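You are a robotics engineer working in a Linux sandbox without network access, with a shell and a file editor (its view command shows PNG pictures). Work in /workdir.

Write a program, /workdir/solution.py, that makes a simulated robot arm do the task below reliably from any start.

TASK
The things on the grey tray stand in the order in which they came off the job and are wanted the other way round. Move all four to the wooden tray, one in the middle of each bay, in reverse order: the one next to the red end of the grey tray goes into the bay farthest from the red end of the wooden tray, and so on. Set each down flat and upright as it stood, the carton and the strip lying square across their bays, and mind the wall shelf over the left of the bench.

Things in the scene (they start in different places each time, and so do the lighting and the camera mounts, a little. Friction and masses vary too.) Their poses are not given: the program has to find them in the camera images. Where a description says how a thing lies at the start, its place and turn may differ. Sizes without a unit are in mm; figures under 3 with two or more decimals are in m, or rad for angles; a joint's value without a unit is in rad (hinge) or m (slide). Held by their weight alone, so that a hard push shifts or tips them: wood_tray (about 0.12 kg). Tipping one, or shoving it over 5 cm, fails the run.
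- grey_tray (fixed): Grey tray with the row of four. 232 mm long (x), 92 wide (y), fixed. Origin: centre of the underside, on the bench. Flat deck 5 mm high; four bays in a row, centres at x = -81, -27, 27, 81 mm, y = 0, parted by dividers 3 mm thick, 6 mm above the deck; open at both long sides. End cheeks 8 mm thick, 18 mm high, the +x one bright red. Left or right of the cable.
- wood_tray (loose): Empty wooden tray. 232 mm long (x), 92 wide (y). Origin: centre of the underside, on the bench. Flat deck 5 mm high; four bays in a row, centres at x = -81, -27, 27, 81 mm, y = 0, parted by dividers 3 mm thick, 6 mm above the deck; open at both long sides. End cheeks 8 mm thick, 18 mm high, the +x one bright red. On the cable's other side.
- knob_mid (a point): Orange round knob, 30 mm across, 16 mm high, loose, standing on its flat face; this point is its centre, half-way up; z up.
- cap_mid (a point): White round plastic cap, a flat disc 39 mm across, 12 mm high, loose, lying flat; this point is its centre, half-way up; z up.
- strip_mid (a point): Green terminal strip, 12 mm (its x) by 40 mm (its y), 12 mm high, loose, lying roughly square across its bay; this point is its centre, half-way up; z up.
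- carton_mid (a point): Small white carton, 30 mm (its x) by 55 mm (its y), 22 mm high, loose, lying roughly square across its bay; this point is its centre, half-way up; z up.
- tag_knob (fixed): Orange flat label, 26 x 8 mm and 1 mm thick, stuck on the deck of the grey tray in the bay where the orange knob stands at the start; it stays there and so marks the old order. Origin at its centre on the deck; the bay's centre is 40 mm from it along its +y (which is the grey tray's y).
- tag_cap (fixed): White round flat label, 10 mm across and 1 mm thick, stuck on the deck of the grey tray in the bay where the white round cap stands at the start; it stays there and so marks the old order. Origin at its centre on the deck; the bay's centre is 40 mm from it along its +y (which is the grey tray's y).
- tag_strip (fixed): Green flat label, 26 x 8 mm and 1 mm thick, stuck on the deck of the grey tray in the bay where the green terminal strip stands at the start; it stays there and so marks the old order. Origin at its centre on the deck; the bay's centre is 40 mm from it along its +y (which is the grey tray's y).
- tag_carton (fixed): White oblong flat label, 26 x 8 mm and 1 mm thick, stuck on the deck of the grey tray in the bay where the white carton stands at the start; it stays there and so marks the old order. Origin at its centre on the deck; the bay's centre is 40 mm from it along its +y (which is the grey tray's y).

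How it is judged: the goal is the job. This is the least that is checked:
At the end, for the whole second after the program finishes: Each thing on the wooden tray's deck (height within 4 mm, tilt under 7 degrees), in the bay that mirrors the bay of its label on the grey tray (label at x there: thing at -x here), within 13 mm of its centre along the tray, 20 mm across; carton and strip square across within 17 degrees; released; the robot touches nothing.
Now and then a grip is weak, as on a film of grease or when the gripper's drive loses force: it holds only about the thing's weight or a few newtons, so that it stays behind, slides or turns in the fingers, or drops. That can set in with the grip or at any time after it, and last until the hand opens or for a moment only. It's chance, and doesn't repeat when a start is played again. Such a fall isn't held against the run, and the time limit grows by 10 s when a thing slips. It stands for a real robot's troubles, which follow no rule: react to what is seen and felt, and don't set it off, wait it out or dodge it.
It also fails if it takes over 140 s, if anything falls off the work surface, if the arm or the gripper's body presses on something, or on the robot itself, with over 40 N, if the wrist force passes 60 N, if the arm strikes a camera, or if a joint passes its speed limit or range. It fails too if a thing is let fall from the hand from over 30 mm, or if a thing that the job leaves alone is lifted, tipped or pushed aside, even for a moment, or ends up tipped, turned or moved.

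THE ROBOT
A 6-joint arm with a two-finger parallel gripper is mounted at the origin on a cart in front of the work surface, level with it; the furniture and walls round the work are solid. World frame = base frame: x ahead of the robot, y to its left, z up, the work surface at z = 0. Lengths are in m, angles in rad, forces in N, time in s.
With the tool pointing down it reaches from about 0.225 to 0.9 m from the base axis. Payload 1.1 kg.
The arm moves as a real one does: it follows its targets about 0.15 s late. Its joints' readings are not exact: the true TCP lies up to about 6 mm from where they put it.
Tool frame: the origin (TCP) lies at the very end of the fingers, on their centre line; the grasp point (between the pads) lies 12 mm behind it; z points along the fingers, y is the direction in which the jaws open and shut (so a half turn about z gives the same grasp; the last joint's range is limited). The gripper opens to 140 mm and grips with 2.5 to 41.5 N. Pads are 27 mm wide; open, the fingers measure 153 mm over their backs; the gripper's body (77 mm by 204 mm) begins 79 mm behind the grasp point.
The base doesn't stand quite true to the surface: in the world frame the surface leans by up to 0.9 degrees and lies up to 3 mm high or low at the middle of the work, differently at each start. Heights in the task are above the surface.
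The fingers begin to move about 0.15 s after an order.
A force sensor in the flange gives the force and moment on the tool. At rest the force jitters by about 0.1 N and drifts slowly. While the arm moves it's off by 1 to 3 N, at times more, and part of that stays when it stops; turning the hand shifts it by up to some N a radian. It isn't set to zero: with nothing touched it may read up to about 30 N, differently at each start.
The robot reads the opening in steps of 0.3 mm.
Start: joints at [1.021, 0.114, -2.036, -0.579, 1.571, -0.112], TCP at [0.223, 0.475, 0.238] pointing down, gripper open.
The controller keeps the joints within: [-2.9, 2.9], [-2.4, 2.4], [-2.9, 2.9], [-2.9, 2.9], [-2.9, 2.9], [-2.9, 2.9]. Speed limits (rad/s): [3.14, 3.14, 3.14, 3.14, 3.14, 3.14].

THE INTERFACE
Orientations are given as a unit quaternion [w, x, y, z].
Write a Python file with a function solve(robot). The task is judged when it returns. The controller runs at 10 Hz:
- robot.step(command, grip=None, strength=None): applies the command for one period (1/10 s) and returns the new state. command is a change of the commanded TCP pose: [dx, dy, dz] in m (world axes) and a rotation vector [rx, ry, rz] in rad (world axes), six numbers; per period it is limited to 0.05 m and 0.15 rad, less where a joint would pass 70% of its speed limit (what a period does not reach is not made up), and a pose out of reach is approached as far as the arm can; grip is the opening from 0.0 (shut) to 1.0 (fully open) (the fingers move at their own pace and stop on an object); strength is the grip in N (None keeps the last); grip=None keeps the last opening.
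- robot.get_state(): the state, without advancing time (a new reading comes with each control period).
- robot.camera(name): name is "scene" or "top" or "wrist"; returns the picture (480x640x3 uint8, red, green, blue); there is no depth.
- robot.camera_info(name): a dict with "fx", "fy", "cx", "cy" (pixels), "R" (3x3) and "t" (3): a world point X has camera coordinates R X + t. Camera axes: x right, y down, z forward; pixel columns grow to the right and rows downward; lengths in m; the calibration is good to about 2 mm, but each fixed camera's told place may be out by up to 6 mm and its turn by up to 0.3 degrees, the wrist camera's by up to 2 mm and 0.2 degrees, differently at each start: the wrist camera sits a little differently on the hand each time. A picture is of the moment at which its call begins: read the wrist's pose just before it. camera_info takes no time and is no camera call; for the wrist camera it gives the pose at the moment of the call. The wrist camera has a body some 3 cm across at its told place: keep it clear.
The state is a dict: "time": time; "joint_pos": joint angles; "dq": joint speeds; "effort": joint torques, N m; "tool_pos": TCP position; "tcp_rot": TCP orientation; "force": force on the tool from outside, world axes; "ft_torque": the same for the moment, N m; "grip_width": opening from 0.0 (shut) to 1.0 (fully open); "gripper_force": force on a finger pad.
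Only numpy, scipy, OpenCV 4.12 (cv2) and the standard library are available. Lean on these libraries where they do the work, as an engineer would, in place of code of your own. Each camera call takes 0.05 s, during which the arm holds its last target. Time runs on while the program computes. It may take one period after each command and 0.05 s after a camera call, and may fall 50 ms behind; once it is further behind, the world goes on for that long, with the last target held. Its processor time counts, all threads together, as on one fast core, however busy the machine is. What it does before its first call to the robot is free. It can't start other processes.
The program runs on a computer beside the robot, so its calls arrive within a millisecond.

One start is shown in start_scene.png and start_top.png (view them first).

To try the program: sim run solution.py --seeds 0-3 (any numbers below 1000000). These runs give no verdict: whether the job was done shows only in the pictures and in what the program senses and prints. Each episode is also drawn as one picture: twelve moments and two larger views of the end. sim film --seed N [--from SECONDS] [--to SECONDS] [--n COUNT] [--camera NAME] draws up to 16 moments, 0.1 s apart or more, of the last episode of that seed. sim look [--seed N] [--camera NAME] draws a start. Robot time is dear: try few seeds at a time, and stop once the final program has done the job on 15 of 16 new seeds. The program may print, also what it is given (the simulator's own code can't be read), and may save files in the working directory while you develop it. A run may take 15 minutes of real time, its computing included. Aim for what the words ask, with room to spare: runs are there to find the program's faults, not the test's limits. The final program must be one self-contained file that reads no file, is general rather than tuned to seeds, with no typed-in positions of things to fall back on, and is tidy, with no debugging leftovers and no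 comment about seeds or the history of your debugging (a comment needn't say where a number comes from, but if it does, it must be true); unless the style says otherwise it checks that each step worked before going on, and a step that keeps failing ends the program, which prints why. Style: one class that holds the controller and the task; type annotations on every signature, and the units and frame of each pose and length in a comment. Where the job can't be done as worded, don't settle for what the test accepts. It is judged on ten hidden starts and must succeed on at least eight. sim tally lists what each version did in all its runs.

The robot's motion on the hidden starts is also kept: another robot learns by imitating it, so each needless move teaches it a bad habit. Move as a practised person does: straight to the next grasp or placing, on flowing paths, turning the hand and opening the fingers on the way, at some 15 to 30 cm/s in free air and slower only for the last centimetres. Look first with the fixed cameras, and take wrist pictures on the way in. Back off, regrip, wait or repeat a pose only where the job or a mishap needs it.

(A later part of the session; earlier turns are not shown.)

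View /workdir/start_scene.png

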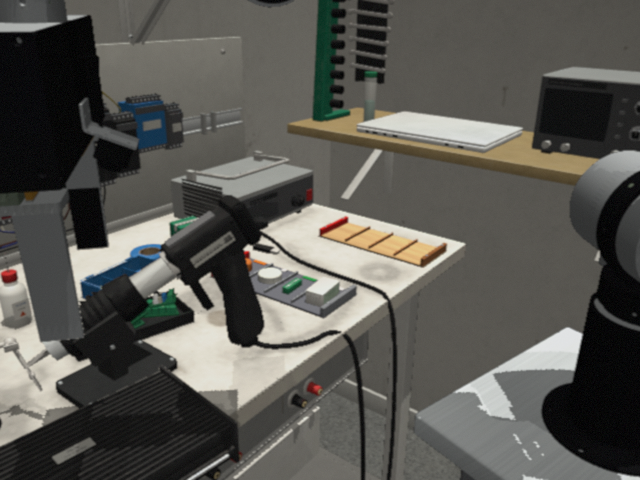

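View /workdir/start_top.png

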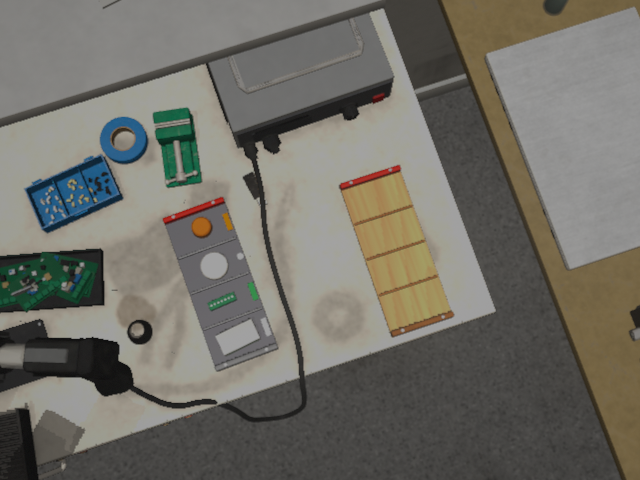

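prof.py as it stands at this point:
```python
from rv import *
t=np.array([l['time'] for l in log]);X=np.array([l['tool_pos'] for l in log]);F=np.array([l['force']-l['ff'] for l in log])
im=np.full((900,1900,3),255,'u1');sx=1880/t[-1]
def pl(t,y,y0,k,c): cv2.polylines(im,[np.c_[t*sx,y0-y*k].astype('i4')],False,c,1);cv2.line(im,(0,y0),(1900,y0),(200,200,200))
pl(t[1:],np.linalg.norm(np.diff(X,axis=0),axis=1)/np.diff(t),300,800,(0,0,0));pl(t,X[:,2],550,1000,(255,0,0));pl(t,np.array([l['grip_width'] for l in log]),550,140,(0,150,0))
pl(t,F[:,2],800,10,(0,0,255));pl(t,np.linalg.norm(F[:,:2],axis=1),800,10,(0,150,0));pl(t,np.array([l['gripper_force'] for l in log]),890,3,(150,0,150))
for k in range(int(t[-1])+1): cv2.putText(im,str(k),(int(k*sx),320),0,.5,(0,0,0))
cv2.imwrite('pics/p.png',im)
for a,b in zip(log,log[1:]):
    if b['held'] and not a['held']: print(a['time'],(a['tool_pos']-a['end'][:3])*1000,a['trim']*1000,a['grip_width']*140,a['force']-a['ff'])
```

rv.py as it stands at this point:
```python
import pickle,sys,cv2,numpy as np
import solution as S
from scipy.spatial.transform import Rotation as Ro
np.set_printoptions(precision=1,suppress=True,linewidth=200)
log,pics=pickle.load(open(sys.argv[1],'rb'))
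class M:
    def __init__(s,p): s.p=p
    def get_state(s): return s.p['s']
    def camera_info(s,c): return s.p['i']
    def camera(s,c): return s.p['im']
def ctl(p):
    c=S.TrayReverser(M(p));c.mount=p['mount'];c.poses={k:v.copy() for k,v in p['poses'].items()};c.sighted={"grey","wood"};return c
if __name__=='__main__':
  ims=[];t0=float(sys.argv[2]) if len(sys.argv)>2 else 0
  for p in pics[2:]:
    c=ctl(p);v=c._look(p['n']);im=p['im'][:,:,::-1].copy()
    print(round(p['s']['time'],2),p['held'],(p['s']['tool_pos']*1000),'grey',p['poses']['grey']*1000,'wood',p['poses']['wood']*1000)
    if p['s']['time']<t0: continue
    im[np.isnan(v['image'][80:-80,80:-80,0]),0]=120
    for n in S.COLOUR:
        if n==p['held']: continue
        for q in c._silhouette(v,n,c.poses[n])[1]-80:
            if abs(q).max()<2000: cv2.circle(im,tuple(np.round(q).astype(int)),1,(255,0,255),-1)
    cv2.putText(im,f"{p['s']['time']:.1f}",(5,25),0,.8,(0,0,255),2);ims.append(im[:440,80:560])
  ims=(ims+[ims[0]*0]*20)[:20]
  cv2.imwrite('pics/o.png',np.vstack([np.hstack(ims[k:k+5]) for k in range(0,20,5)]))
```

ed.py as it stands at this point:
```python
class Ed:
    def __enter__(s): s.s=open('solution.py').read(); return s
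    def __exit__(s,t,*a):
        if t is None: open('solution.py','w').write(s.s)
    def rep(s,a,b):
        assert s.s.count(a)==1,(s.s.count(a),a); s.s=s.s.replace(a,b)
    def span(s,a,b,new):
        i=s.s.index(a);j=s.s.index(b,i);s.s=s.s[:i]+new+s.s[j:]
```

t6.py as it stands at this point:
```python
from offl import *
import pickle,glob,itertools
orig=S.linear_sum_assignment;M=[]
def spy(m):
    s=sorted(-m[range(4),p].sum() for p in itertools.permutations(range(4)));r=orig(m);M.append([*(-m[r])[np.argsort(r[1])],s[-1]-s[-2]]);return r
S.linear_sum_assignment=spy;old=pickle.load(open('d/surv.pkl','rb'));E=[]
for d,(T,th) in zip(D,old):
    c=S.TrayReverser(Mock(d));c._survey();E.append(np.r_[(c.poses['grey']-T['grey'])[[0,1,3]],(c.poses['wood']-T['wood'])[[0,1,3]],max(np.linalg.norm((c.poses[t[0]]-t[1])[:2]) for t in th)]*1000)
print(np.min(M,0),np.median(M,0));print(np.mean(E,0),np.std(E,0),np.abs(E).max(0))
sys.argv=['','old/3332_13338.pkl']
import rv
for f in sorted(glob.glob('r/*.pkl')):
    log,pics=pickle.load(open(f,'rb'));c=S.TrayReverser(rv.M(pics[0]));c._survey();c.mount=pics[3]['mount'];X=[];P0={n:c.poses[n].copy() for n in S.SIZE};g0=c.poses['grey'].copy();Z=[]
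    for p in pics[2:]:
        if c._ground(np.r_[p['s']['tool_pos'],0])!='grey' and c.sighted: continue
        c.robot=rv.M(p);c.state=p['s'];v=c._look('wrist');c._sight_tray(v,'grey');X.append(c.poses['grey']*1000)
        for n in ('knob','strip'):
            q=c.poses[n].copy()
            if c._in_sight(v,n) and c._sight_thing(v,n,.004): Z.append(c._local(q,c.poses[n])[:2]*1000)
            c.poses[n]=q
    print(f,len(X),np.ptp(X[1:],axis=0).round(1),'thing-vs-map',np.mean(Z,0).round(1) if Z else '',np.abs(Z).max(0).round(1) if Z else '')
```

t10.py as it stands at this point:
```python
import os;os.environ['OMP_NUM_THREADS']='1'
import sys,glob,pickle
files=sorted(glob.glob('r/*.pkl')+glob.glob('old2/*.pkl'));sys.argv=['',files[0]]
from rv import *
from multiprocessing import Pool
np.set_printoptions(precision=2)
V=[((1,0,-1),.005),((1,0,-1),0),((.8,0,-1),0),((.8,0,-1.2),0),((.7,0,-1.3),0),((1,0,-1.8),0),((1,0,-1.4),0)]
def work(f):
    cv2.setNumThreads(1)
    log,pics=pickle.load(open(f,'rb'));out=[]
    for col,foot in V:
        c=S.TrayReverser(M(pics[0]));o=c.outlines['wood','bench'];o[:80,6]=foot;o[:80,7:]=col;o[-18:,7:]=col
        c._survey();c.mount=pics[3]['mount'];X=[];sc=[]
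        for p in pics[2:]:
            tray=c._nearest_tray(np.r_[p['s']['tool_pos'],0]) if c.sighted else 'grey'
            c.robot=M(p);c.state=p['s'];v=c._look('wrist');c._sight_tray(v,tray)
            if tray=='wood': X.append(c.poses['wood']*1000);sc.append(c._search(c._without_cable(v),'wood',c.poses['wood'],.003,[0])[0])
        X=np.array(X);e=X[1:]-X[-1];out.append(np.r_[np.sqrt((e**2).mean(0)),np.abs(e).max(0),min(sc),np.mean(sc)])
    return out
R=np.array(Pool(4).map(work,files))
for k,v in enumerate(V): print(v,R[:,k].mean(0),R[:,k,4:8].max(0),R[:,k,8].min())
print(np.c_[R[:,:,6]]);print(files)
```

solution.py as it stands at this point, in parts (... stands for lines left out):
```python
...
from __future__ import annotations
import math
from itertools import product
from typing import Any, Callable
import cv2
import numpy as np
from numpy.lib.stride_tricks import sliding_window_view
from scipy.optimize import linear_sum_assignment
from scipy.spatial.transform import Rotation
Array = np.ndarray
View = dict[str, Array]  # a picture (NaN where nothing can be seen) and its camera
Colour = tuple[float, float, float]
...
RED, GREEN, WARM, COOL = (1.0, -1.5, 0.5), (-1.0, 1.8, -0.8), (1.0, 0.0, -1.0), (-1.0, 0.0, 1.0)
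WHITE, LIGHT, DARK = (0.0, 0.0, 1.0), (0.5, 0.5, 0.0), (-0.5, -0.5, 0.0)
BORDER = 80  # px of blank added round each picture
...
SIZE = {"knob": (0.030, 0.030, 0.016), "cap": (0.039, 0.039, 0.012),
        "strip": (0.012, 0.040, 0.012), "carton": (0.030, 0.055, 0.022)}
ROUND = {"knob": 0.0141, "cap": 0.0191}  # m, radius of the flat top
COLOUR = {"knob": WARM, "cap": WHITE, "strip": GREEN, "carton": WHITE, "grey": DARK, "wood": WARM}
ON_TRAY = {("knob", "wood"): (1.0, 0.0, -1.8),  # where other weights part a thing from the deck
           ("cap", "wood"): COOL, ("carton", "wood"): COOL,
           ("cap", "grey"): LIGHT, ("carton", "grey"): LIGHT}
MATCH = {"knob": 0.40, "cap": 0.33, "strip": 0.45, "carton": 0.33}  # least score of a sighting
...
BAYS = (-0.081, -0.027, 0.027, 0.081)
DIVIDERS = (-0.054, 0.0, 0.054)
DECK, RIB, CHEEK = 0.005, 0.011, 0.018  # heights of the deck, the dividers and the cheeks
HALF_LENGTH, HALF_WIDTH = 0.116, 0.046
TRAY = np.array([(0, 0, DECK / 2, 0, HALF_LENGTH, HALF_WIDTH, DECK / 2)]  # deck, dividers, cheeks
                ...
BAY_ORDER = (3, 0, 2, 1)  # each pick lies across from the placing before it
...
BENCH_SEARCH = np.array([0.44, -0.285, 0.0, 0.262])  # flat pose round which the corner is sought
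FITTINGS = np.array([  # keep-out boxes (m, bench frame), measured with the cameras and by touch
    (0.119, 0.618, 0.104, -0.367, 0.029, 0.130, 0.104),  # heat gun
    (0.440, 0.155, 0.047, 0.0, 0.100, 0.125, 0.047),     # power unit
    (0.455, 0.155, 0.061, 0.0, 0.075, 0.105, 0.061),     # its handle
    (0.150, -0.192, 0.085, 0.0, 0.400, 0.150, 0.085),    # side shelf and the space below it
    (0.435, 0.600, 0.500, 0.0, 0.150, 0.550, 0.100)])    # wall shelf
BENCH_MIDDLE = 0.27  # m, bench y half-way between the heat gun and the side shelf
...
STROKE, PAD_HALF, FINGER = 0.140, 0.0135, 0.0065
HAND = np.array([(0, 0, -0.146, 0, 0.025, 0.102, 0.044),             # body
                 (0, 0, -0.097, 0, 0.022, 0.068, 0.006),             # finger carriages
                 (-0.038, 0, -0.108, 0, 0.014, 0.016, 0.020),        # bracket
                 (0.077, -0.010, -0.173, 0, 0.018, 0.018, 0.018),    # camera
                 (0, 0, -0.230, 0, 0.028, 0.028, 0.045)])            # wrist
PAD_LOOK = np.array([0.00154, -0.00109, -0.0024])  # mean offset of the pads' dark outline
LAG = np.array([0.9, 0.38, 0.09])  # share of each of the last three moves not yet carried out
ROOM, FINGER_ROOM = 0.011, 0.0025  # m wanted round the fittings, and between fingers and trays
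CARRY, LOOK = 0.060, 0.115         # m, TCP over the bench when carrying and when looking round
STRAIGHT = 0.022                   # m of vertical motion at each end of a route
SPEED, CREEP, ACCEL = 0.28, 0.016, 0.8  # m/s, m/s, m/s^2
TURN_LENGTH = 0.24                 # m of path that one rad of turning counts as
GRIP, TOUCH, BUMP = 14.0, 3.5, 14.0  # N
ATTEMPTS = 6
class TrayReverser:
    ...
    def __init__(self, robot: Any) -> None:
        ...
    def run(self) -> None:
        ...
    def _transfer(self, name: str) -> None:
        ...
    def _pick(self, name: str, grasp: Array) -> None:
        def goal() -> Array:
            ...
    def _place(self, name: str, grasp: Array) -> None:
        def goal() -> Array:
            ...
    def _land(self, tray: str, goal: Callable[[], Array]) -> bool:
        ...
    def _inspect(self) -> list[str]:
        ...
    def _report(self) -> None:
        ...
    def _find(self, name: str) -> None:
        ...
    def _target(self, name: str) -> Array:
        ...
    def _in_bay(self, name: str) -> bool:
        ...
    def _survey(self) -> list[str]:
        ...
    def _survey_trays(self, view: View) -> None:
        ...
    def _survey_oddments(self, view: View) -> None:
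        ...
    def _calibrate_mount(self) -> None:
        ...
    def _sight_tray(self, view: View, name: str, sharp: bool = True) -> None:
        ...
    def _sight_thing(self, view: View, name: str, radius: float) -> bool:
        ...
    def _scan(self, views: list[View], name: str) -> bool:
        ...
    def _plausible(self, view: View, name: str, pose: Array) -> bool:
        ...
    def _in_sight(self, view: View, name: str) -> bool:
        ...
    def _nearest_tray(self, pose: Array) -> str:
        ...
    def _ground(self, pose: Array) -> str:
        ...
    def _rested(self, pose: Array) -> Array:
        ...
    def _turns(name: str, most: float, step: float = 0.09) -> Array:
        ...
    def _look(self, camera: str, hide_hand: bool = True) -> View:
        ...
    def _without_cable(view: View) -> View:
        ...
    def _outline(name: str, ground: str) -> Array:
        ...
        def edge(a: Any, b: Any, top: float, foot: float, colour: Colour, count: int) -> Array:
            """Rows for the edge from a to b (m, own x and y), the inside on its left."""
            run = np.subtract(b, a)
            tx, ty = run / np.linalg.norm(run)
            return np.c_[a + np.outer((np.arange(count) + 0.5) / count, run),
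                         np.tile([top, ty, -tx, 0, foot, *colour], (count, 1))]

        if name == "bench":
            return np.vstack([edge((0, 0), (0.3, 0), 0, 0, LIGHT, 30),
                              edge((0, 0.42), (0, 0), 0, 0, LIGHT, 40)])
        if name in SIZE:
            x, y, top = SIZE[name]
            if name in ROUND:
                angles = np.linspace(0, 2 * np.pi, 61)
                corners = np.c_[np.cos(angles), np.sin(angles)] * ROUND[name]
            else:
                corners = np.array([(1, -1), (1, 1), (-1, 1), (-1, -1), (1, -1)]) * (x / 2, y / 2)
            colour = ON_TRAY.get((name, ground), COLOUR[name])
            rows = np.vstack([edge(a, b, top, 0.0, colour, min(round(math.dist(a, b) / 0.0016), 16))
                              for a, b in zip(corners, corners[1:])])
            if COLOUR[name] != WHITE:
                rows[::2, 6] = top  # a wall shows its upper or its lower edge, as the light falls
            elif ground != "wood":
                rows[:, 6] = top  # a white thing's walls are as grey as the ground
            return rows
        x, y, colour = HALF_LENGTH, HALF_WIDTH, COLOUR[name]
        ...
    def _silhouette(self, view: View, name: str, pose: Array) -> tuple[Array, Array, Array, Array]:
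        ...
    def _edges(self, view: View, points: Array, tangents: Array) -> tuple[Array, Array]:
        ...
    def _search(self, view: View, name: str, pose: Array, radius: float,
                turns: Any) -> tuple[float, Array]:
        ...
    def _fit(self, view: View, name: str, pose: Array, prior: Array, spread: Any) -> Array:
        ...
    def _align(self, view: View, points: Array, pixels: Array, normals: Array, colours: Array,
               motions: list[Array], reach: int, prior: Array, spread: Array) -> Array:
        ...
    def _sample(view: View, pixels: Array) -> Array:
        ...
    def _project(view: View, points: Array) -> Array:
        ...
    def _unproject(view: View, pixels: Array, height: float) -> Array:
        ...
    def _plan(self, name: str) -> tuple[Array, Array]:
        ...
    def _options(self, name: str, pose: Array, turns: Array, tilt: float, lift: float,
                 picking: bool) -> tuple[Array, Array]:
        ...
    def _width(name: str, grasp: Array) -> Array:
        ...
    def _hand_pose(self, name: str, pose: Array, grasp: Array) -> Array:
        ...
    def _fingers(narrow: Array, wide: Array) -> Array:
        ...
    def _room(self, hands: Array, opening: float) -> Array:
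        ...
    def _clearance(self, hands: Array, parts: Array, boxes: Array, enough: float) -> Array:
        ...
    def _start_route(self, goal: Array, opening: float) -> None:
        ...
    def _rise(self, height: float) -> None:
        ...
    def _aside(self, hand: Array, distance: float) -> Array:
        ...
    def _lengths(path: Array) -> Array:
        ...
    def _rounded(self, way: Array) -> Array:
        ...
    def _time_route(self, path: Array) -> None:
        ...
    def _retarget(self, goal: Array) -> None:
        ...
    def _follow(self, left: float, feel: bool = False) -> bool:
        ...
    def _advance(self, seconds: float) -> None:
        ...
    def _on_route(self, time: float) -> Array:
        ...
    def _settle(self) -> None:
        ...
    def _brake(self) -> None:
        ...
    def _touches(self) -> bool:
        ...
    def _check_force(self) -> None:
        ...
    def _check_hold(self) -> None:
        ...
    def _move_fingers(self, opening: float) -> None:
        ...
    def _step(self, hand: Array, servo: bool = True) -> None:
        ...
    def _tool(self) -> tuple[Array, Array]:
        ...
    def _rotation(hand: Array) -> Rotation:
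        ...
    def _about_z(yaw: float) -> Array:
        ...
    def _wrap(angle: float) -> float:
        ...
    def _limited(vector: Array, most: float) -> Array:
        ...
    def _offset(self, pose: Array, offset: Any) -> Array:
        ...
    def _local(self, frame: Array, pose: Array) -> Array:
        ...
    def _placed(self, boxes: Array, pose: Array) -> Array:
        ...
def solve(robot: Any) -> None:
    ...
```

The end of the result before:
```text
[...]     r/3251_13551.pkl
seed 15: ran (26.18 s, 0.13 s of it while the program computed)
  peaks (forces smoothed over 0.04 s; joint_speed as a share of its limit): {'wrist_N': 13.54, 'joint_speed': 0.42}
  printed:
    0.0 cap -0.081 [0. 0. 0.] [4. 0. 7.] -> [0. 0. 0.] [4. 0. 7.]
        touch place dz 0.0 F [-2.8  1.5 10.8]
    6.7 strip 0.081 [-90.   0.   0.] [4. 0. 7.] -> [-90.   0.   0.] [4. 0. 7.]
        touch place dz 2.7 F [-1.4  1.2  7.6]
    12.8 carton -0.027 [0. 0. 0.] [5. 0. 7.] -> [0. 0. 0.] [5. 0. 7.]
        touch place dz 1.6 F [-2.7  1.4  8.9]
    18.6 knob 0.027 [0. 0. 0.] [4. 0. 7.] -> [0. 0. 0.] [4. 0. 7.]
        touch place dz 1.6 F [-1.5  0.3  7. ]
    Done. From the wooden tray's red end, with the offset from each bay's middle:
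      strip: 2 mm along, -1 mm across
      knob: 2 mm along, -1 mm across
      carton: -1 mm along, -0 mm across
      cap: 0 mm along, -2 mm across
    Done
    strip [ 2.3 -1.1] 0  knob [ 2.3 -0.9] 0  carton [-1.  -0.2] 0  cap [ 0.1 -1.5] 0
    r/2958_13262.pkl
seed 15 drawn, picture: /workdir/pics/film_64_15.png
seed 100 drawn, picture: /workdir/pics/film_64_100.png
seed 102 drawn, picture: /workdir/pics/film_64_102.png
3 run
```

```bash
cd /workdir && python3 prof.py r/3251_13551.pkl; python3 rv.py r/3251_13551.pkl
```

View /workdir/pics/o.png

View /workdir/pics/p.png

```text
3.8583 [ 0.2  0.6 -0. ] [-0.4  0.4 -0.5] 39.834431395015756 [-0.5 -0.3  0.4]
9.4583 [-0.1  0.5 -0.1] [-0.3  0.2 -0.4] 29.335433973073624 [ 0.1 -0.2  0. ]
14.8083 [0.1 0.5 0.4] [-0.1  0.4  0. ] 54.96533944428531 [-0.3 -0.1  0.8]
20.0583 [-0.3  0.4  0.1] [-0.6  0.3 -0.3] 38.29046118590662 [-0.4 -0.4  0.6]
2.31 None [530.5 173.3 133.2] grey [499.3 128.7   0.  173.7] wood [ 540.5 -169.3    0.   230.3]
2.76 None [575.6 139.9  46.9] grey [499.6 129.2   0.  174.5] wood [ 540.5 -169.3    0.   230.3]
2.91 None [577.4 137.7  30.7] grey [499.8 129.4   0.9 174.8] wood [ 540.5 -169.3    0.   230.3]
5.16 strip [495.5 -94.2  60.4] grey [499.8 129.4   0.9 174.8] wood [ 543.  -168.8   -0.   231.2]
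5.51 strip [ 469.8 -172.4   48.9] grey [499.8 129.4   0.9 174.8] wood [ 543.  -168.8   -0.   232.9]
5.66 strip [ 464.8 -184.4   34.4] grey [499.8 129.4   0.9 174.8] wood [ 542.6 -169.7   -2.6  234.4]
6.71 None [ 464.1 -189.     7.4] grey [499.8 129.4   0.9 174.8] wood [ 542.6 -169.5   -2.4  234.9]
8.36 None [425.9 105.9  48.8] grey [499.9 128.8   0.9 172.6] wood [ 542.6 -169.5   -2.4  234.9]
8.51 None [422.7 115.3  36.1] grey [499.9 128.9   1.1 172.3] wood [ 542.6 -169.5   -2.4  234.9]
11.06 knob [ 618.4 -133.8   50.8] grey [499.9 128.9   1.1 172.3] wood [ 542.9 -169.2   -2.4  233. ]
11.21 knob [ 626.  -145.2   37. ] grey [499.9 128.9   1.1 172.3] wood [ 542.9 -168.9   -2.1  232.1]
12.16 None [ 629.3 -149.5   14.6] grey [499.9 128.9   1.1 172.3] wood [ 542.8 -168.8   -1.6  231.9]
13.71 None [529.4 116.3  48.8] grey [499.5 129.2   1.1 173.1] wood [ 542.8 -168.8   -1.6  231.9]
13.86 None [524.3 125.9  34.4] grey [499.5 129.3   1.4 172.5] wood [ 542.8 -168.8   -1.6  231.9]
16.31 carton [ 518.2 -162.1   46.4] grey [499.5 129.3   1.4 172.5] wood [ 542.8 -169.4   -1.6  234.7]
16.46 carton [ 516.5 -172.1   31.5] grey [499.5 129.3   1.4 172.5] wood [ 542.6 -169.4   -2.1  234.1]
17.41 None [ 516.8 -176.5    9.7] grey [499.5 129.3   1.4 172.5] wood [ 542.9 -169.5   -2.1  234.8]
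18.96 None [479.3 111.3  46.4] grey [499.5 129.1   1.4 172.9] wood [ 542.9 -169.5   -2.1  234.8]
19.11 None [477.3 120.4  32.5] grey [499.5 129.2   1.6 174. ] wood [ 542.9 -169.5   -2.1  234.8]
21.56 cap [ 565.9 -152.2   43. ] grey [499.5 129.2   1.6 174. ] wood [ 543.3 -169.3   -2.1  233.7]
21.71 cap [ 567.5 -160.3   28.5] grey [499.5 129.2   1.6 174. ] wood [ 543.3 -169.2   -1.6  234.3]
22.66 None [ 570.3 -163.7    9.5] grey [499.5 129.2   1.6 174. ] wood [ 543.5 -169.2   -1.5  235.3]
23.61 None [ 569.2 -163.3  114.2] grey [499.5 129.2   1.6 174. ] wood [ 543.3 -169.5   -1.4  234.1]
```

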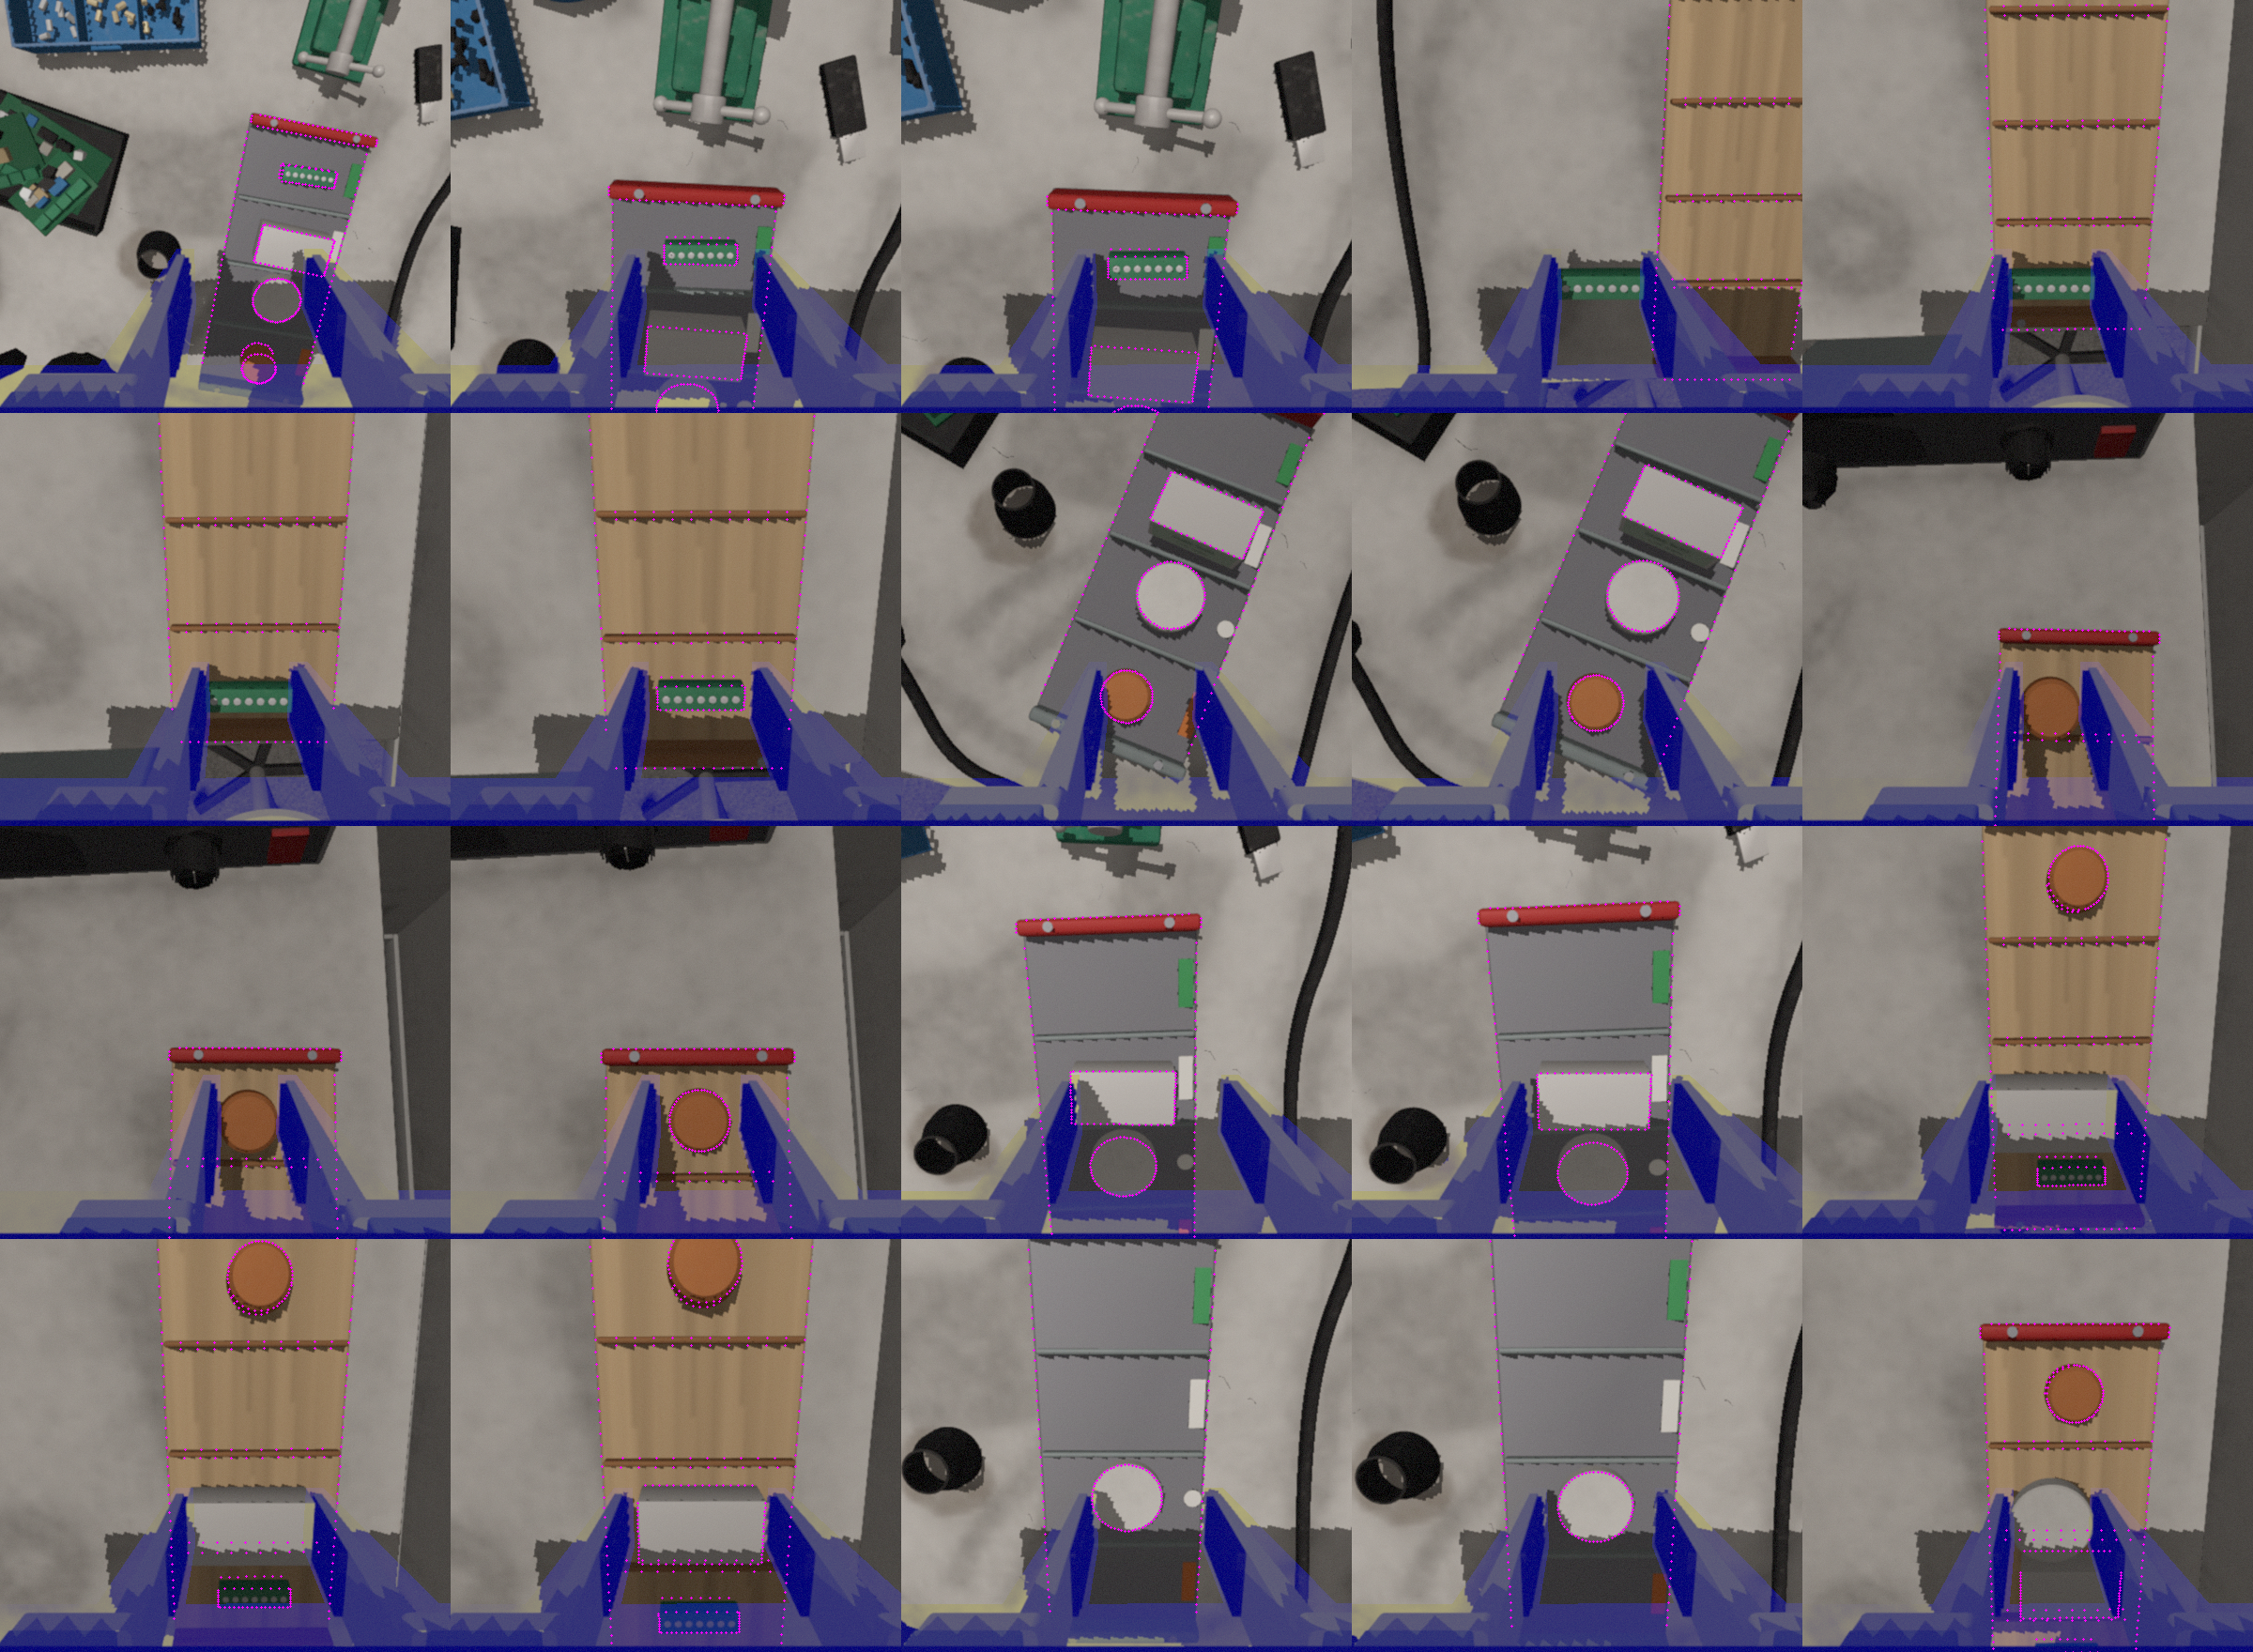

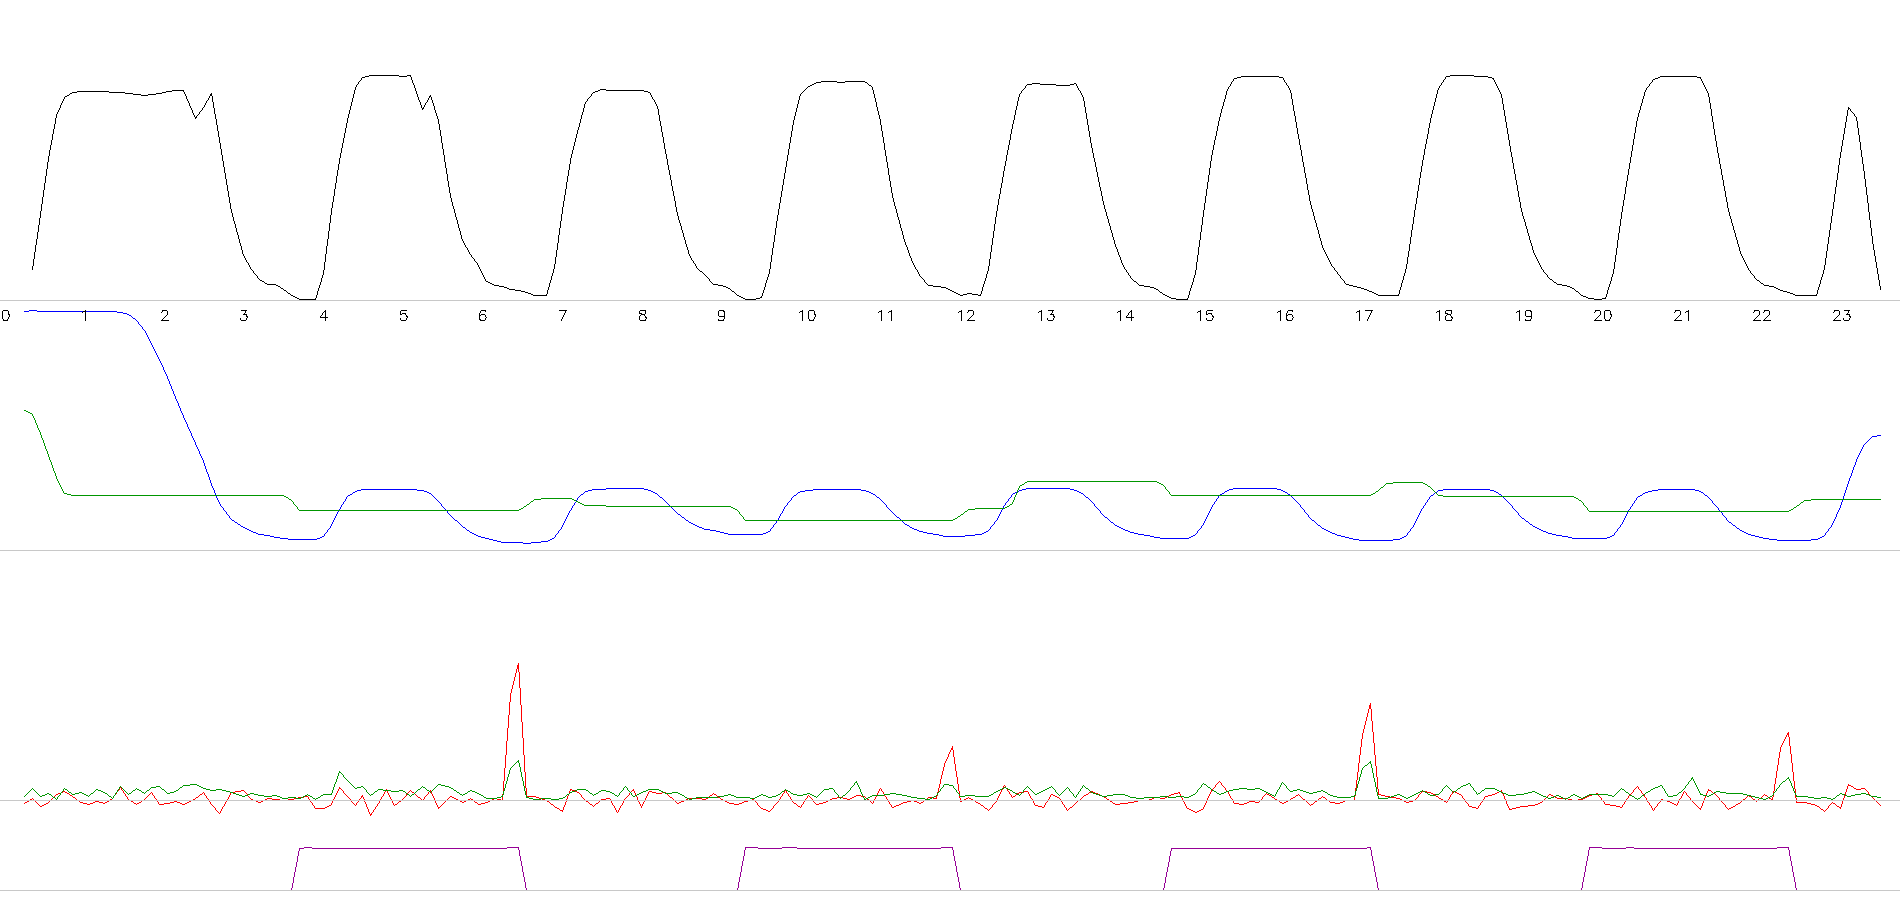

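```bash
cd /workdir && cat > t13.py <<'E'
import os;os.environ['OMP_NUM_THREADS']='1'
import sys,glob,pickle
files=sorted(glob.glob('r/*.pkl')+glob.glob('old2/*.pkl'));sys.argv=['',files[0]]
from rv import *
ims=[]
for f in files:
    log,pics=pickle.load(open(f,'rb'))
    for n in ('strip',):
      res=[]
      for p in pics[2:]:
        if p['held'] or np.abs(p['s']['dq']).max()>.1: continue
        c=ctl(p);v=c._look('wrist');true=c.poses[n].copy()
        if not c._in_sight(v,n) or c._ground(true)!='wood' or c._nearest_tray(np.r_[p['s']['tool_pos'],0])!='wood': continue
        r=[]
        for mode in range(3):
            o=c.outlines[n,'wood'];keep=o.copy()
            if mode==1:o[:,6]=o[:,2]
            if mode==2:o[:,6]=0
            sc,q=c._search(v,n,c._rested(true),.012,c._turns(n,.27));q=c._fit(v,n,q,q,(.01,.01,1e-5,.2));r.append((sc,q));o[:]=keep
        print(f,round(p['s']['time'],1),*[f"| {s:.2f} {c._local(c.poses['wood'],q)[:2]*1000}" for s,q in r])
        if p is pics[-1]:
            pp=(c._project(v,true[None,:3]+(0,0,.01))[0]-80).astype(int);I=np.pad(p['im'][:,:,::-1],((40,),(40,),(0,)))
            im=cv2.resize(I[pp[1]:pp[1]+80,pp[0]:pp[0]+80],None,fx=4,fy=4)
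            for q in (c._silhouette(v,n,r[0][1])[1]-40-pp+.5)*4: cv2.circle(im,tuple(q.astype(int)),1,(255,0,255),-1)
            cv2.putText(im,f"{f[-14:-4]}",(5,20),0,.6,(0,0,255),2);ims.append(im)
ims=(ims+[ims[0]*0]*15)[:15]
cv2.imwrite('pics/o.png',np.vstack([np.hstack(ims[k:k+5]) for k in range(0,15,5)]))
E
sed -i 's/c.poses={k:v.copy() for k,v in p\[.poses.\].items()}/&/' rv.py; python3 t13.py | grep -v 2963
```

View /workdir/pics/o.png

```text
old2/2956_13610.pkl 22.4 | 0.57 [29.4 -0.8] | 0.61 [29.4 -0.7] | 0.56 [27.4 -0.7]
old2/2956_13610.pkl 23.3 | 0.67 [29.1 -0.9] | 0.69 [29.1 -0.9] | 0.72 [27.4 -0.9]
old2/2956_13610a.pkl 44.2 | 0.66 [27.   0.1] | 0.69 [26.9  0.1] | 0.68 [25.  0.]
old2/2958_13262.pkl 12.0 | 0.74 [83.5 -0.6] | 0.75 [83.5 -1.6] | 0.74 [83.5 -0.6]
old2/2958_13262.pkl 17.5 | 0.65 [83.5 -2.6] | 0.77 [83.6 -2.6] | 0.66 [86.  -2.6]
old2/2958_13262.pkl 22.7 | 0.71 [84.4 -2.6] | 0.77 [84.3 -2.6] | 0.68 [84.4 -2.6]
old2/2958_13262.pkl 23.7 | 0.74 [84.1 -2.6] | 0.77 [84.1 -2.6] | 0.72 [83.9 -2.7]
old2/3007_13502.pkl 9.4 | 0.57 [-79.5  -8. ] | 0.62 [-79.6 -12.3] | 0.55 [-79.6  -8. ]
old2/3007_13502.pkl 27.4 | 0.64 [-76.3  -6.2] | 0.66 [-76.4  -6.2] | 0.66 [-77.5  -6.3]
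old2/3018_13518.pkl 18.2 | 0.66 [-25.4  -0.8] | 0.66 [-25.4  -0.9] | 0.67 [-25.4  -0.9]
old2/3072_13579.pkl 47.2 | 0.70 [29.6 -0.8] | 0.75 [29.6 -0.2] | 0.64 [29.6  0.6]
old2/3072_13579.pkl 48.2 | 0.71 [29.3 -0.4] | 0.74 [29.3 -0.4] | 0.69 [29.3  2.2]
old2/3113_13289.pkl 11.5 | 0.58 [-80.2   0.8] | 0.56 [-80.2   0.8] | 0.66 [-80.2   0.8]
old2/3113_13289.pkl 16.7 | 0.70 [-80.5  -0.1] | 0.75 [-80.5  -0.1] | 0.71 [-80.8   0.2]
old2/3113_13289.pkl 25.8 | 0.65 [-80.5  -1.6] | 0.74 [-80.7  -1.6] | 0.59 [-80.4  -1.6]
old2/3113_13289.pkl 40.5 | 0.72 [-79.8   0.6] | 0.78 [-79.8   0.6] | 0.69 [-79.7   0.6]
old2/3138_13551.pkl 12.3 | 0.61 [82.5  0.4] | 0.65 [82.3  0.4] | 0.65 [82.6  0.4]
old2/3138_13551.pkl 22.8 | 0.68 [84.3  0.2] | 0.69 [84.6  0.2] | 0.67 [84.1  0.3]
old2/3138_13551.pkl 23.8 | 0.79 [84.1  0.4] | 0.80 [84.1  0.4] | 0.79 [83.8  0.4]
old2/3182_13648.pkl 12.4 | 0.65 [-80.7  -0.4] | 0.75 [-80.8  -0.4] | 0.55 [-80.7  -0.3]
old2/3199_13396.pkl 18.5 | 0.61 [27.2 -0.7] | 0.51 [27.1 -0.7] | 0.70 [27.2 -0.7]
old2/3332_13338.pkl 29.4 | 0.64 [29.2 -0.2] | 0.70 [29.1 -0.2] | 0.61 [28.6 -0.2]
old2/3359_13349.pkl 7.3 | 0.71 [-77.7   2. ] | 0.75 [-77.7   2. ] | 0.70 [-77.7   3.4]
old2/3359_13565.pkl 11.0 | 0.62 [82.5  0.8] | 0.68 [82.4  0.8] | 0.60 [82.6  0.8]
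old2/3359_13565.pkl 15.1 | 0.70 [84.4 -0.6] | 0.74 [84.4 -0.5] | 0.69 [84.7 -0.6]
old2/3359_13565.pkl 19.3 | 0.79 [83.3  0.3] | 0.82 [83.4  0.3] | 0.78 [83.1  0.3]
r/2958_13262.pkl 12.8 | 0.73 [83.3 -1.4] | 0.78 [83.3 -1.3] | 0.69 [83.3 -0.2]
r/2958_13262.pkl 18.6 | 0.66 [83.5 -1.1] | 0.77 [83.5 -1.1] | 0.69 [85.6 -1.1]
r/2958_13262.pkl 23.9 | 0.65 [83.3 -1.1] | 0.75 [83.3 -1.1] | 0.63 [83.4 -1.1]
r/2958_13262.pkl 24.8 | 0.76 [83.4 -1.1] | 0.77 [83.2 -1.1] | 0.75 [83.1 -1.1]
r/2993_13493.pkl 11.3 | 0.64 [81.6 -0.4] | 0.74 [81.5 -0.4] | 0.58 [81.6 -0.4]
r/2993_13493.pkl 15.6 | 0.71 [82.8 -0.4] | 0.75 [82.9 -0.4] | 0.67 [82.8 -0.4]
r/2993_13493.pkl 20.0 | 0.71 [82.7 -0. ] | 0.76 [82.6  0.1] | 0.66 [82.7  0. ]
r/2993_13493.pkl 20.9 | 0.74 [82.5 -0.2] | 0.76 [82.5 -0.2] | 0.74 [82.3 -0.2]
r/3251_13551.pkl 6.7 | 0.66 [-80.2  -0.6] | 0.72 [-80.2  -0.6] | 0.63 [-80.2  -0.6]
r/3251_13551.pkl 23.6 | 0.55 [-73.7  -1.2] | 0.68 [-74.6  -1.1] | 0.70 [-82.3  -0.9]
```

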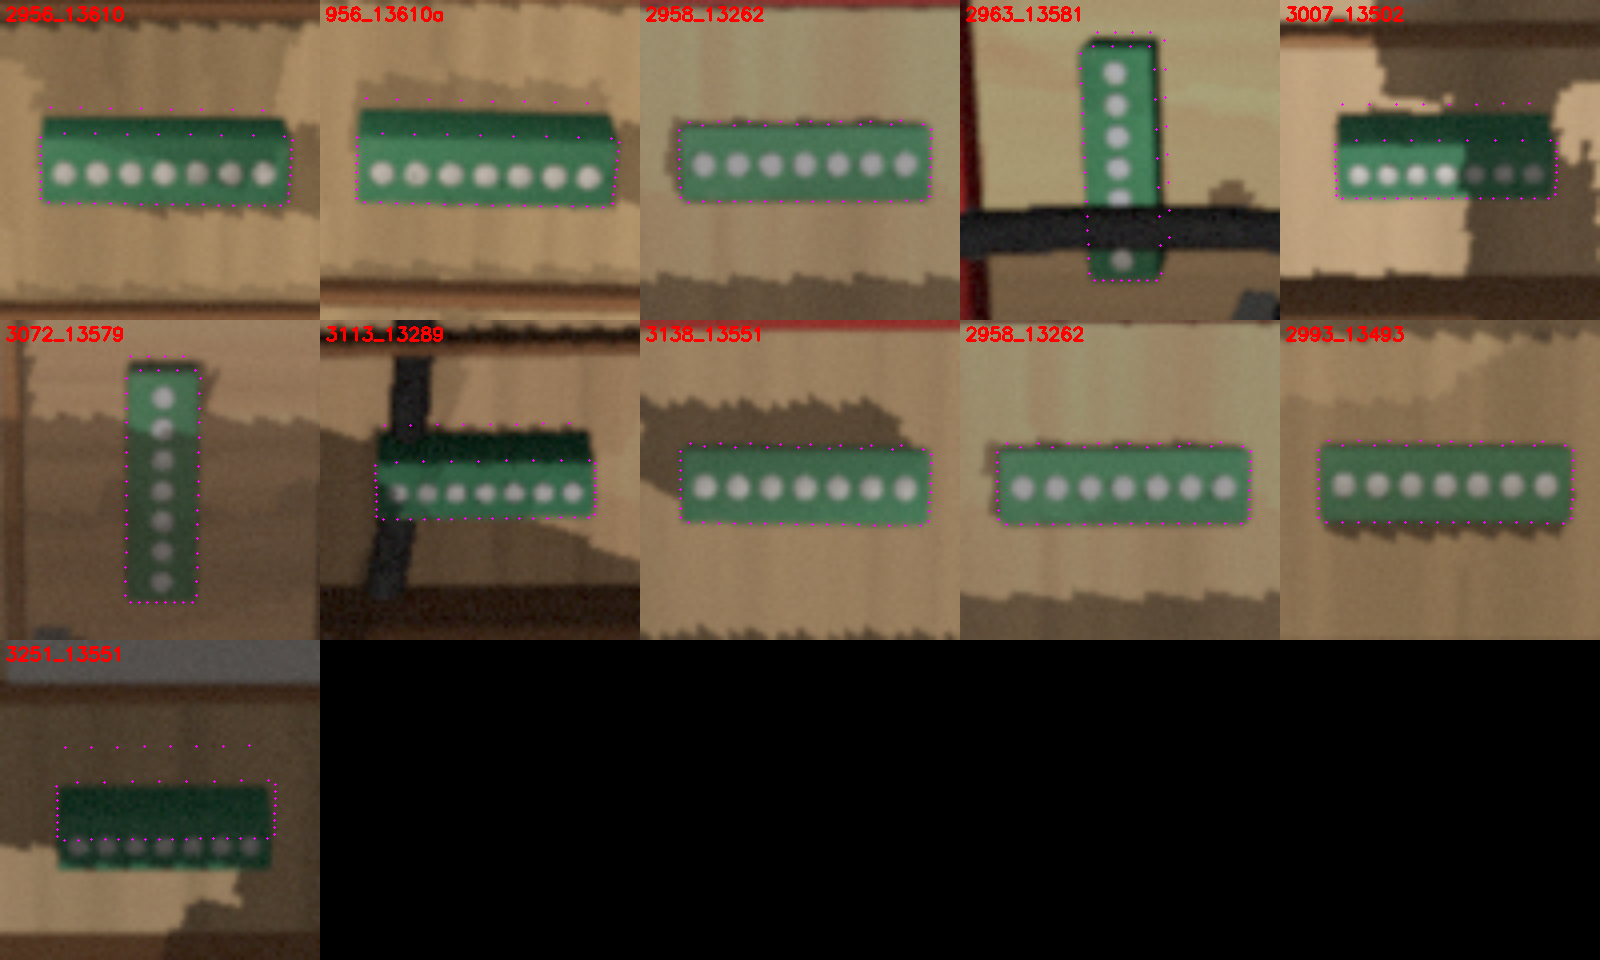

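```bash
cd /workdir && python3 - <<'E'
from ed import Ed
with Ed() as e:
    e.span('''            if COLOUR[name] != WHITE:''','''            return rows
''','''            if COLOUR[name] == WHITE and ground != "wood":
                rows[:, 6] = top  # its walls are as grey as the ground
            elif name == "knob" or ground != "wood":
                rows[::2, 6] = top  # a wall shows its upper or its lower edge, as the light falls
''')
E
python3 t6.py | head -2; python3 offl.py | tail -12;  awk 'length>100' solution.py; sim run solution.py --seeds 110-115
```

```text
[0.83  0.559 0.787 0.659 0.383] [0.878 0.742 0.819 0.736 0.664]
[-0.111 -0.019  0.091 -1.64  -0.336 -0.182  1.309] [0.738 0.224 1.586 0.987 0.265 3.062 0.175] [1.873 0.658 3.898 3.413 1.181 9.622 1.636]
    cap -0.027  | [0. 0. 0.] [4.5 0.  7. ] room 11 f 4.5 route 11 1.9s | [0. 0. 0.] [4.5 5.  7. ] room 11 f 4.5 route 11 2.0s 0.04
30 ['strip', 'carton', 'cap', 'knob'] [ 0.79  -0.395  0.455] 0.15
31 ['knob', 'carton', 'cap', 'strip'] [-1.205 -1.419  0.566] 0.16
32 ['strip', 'cap', 'knob', 'carton'] [-0.336  0.358  0.802] 0.16
    strip -0.081  | [-90. -10.   0.] [4.5 0.  7. ] room 11 f 3.0 route 11 4.2s | [-90. -10.   0.] [4.5 0.  7. ] room 11 f 4.5 route 11 2.1s 0.03
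    knob -0.027  | [  0. -10.   0.] [4.5 0.  7. ] room 11 f 4.5 route 11 1.9s | [-11. -10.   0.] [4.5 0.  7. ] room 11 f 3.9 route 11 1.9s 0.06
33 ['cap', 'strip', 'knob', 'carton'] [-1.921  0.012 -0.349] 0.16
    cap -0.081  | [ 0. 10.  0.] [4.5 0.  7. ] room 11 f 4.5 route 11 3.5s | [22. 10.  0.] [4.5 0.  7. ] room 11 f 2.7 route 11 2.0s 0.08
    knob -0.027  | [0. 0. 0.] [4.5 0.  7. ] room 11 f 4.5 route 11 1.7s | [-11.   0.   0.] [4.5 0.  7. ] room 11 f 4.5 route 11 1.7s 0.02
34 ['carton', 'cap', 'strip', 'knob'] [0.98  0.629 0.142] 0.15
35 ['carton', 'strip', 'cap', 'knob'] [ 0.905 -0.499 -1.648] 0.15
[0.009 0.003 0.009 0.002 0.001] [0.011 0.005 0.011 0.119 0.015] [0.011 0.004 0.011 0.012 0.002]
seed 110: ran (30.89 s, 0.14 s of it while the program computed)
  peaks (forces smoothed over 0.04 s; joint_speed as a share of its limit): {'wrist_N': 17.16, 'joint_speed': 0.22}
  printed:
    cap: the fingers closed to 1 mm
    cap: the fingers closed to 9 mm
    Done. From the wooden tray's red end, with the offset from each bay's middle:
      knob: 3 mm along, 0 mm across
      cap: 1 mm along, 0 mm across
      strip: 2 mm along, 0 mm across
      carton: -2 mm along, 1 mm across
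seed 111: ran (24.57 s, 0.07 s of it while the program computed)
  peaks (forces smoothed over 0.04 s; joint_speed as a share of its limit): {'wrist_N': 11.53, 'joint_speed': 0.26}
  printed:
    knob: slipped out of the fingers
    Done. From the wooden tray's red end, with the offset from each bay's middle:
      strip: 1 mm along, -1 mm across
      cap: 1 mm along, -1 mm across
      carton: -2 mm along, -0 mm across
      knob: 1 mm along, -1 mm across
seed 112: ran (21.8 s, 0.15 s of it while the program computed)
  peaks (forces smoothed over 0.04 s; joint_speed as a share of its limit): {'wrist_N': 15.16, 'joint_speed': 0.23}
  printed:
    Done. From the wooden tray's red end, with the offset from each bay's middle:
      strip: 3 mm along, -1 mm across
      carton: -1 mm along, -0 mm across
      knob: 3 mm along, -1 mm across
      cap: 0 mm along, -1 mm across
seed 113: ran (28.12 s, 0.22 s of it while the program computed)
  peaks (forces smoothed over 0.04 s; joint_speed as a share of its limit): {'wrist_N': 9.77, 'joint_speed': 0.28}
  printed:
    knob: slipped out of the fingers
    Done. From the wooden tray's red end, with the offset from each bay's middle:
      cap: 1 mm along, -1 mm across
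      strip: 2 mm along, 4 mm across
      carton: -0 mm along, -1 mm across
      knob: 0 mm along, -1 mm across
seed 114: ran (40.33 s, 0.28 s of it while the program computed)
  peaks (forces smoothed over 0.04 s; joint_speed as a share of its limit): {'wrist_N': 45.7, 'joint_speed': 0.41}
  printed:
    knob: not seen in the middle of its bay after the release
    strip: a finger came down on something
    carton: not seen in the middle of its bay after the release
    cap: not seen in the middle of its bay after the release
    Done. From the wooden tray's red end, with the offset from each bay's middle:
      strip: 1 mm along, 1 mm across
      cap: 2 mm along, 0 mm across
      carton: 4 mm along, 1 mm across
      knob: 2 mm along, -0 mm across
seed 115: ran (22.27 s, 0.12 s of it while the program computed)
  peaks (forces smoothed over 0.04 s; joint_speed as a share of its limit): {'wrist_N': 12.69, 'joint_speed': 0.23}
  printed:
    Done. From the wooden tray's red end, with the offset from each bay's middle:
      carton: 0 mm along, 1 mm across
      cap: 1 mm along, 0 mm across
      knob: 1 mm along, 1 mm across
      strip: -1 mm along, 1 mm across
seed 110 drawn, picture: /workdir/pics/film_70_110.png
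seed 111 drawn, picture: /workdir/pics/film_70_111.png
seed 112 drawn, picture: /workdir/pics/film_70_112.png
seed 113 drawn, picture: /workdir/pics/film_70_113.png
seed 114 drawn, picture: /workdir/pics/film_70_114.png
seed 115 drawn, picture: /workdir/pics/film_70_115.png
6 run
```

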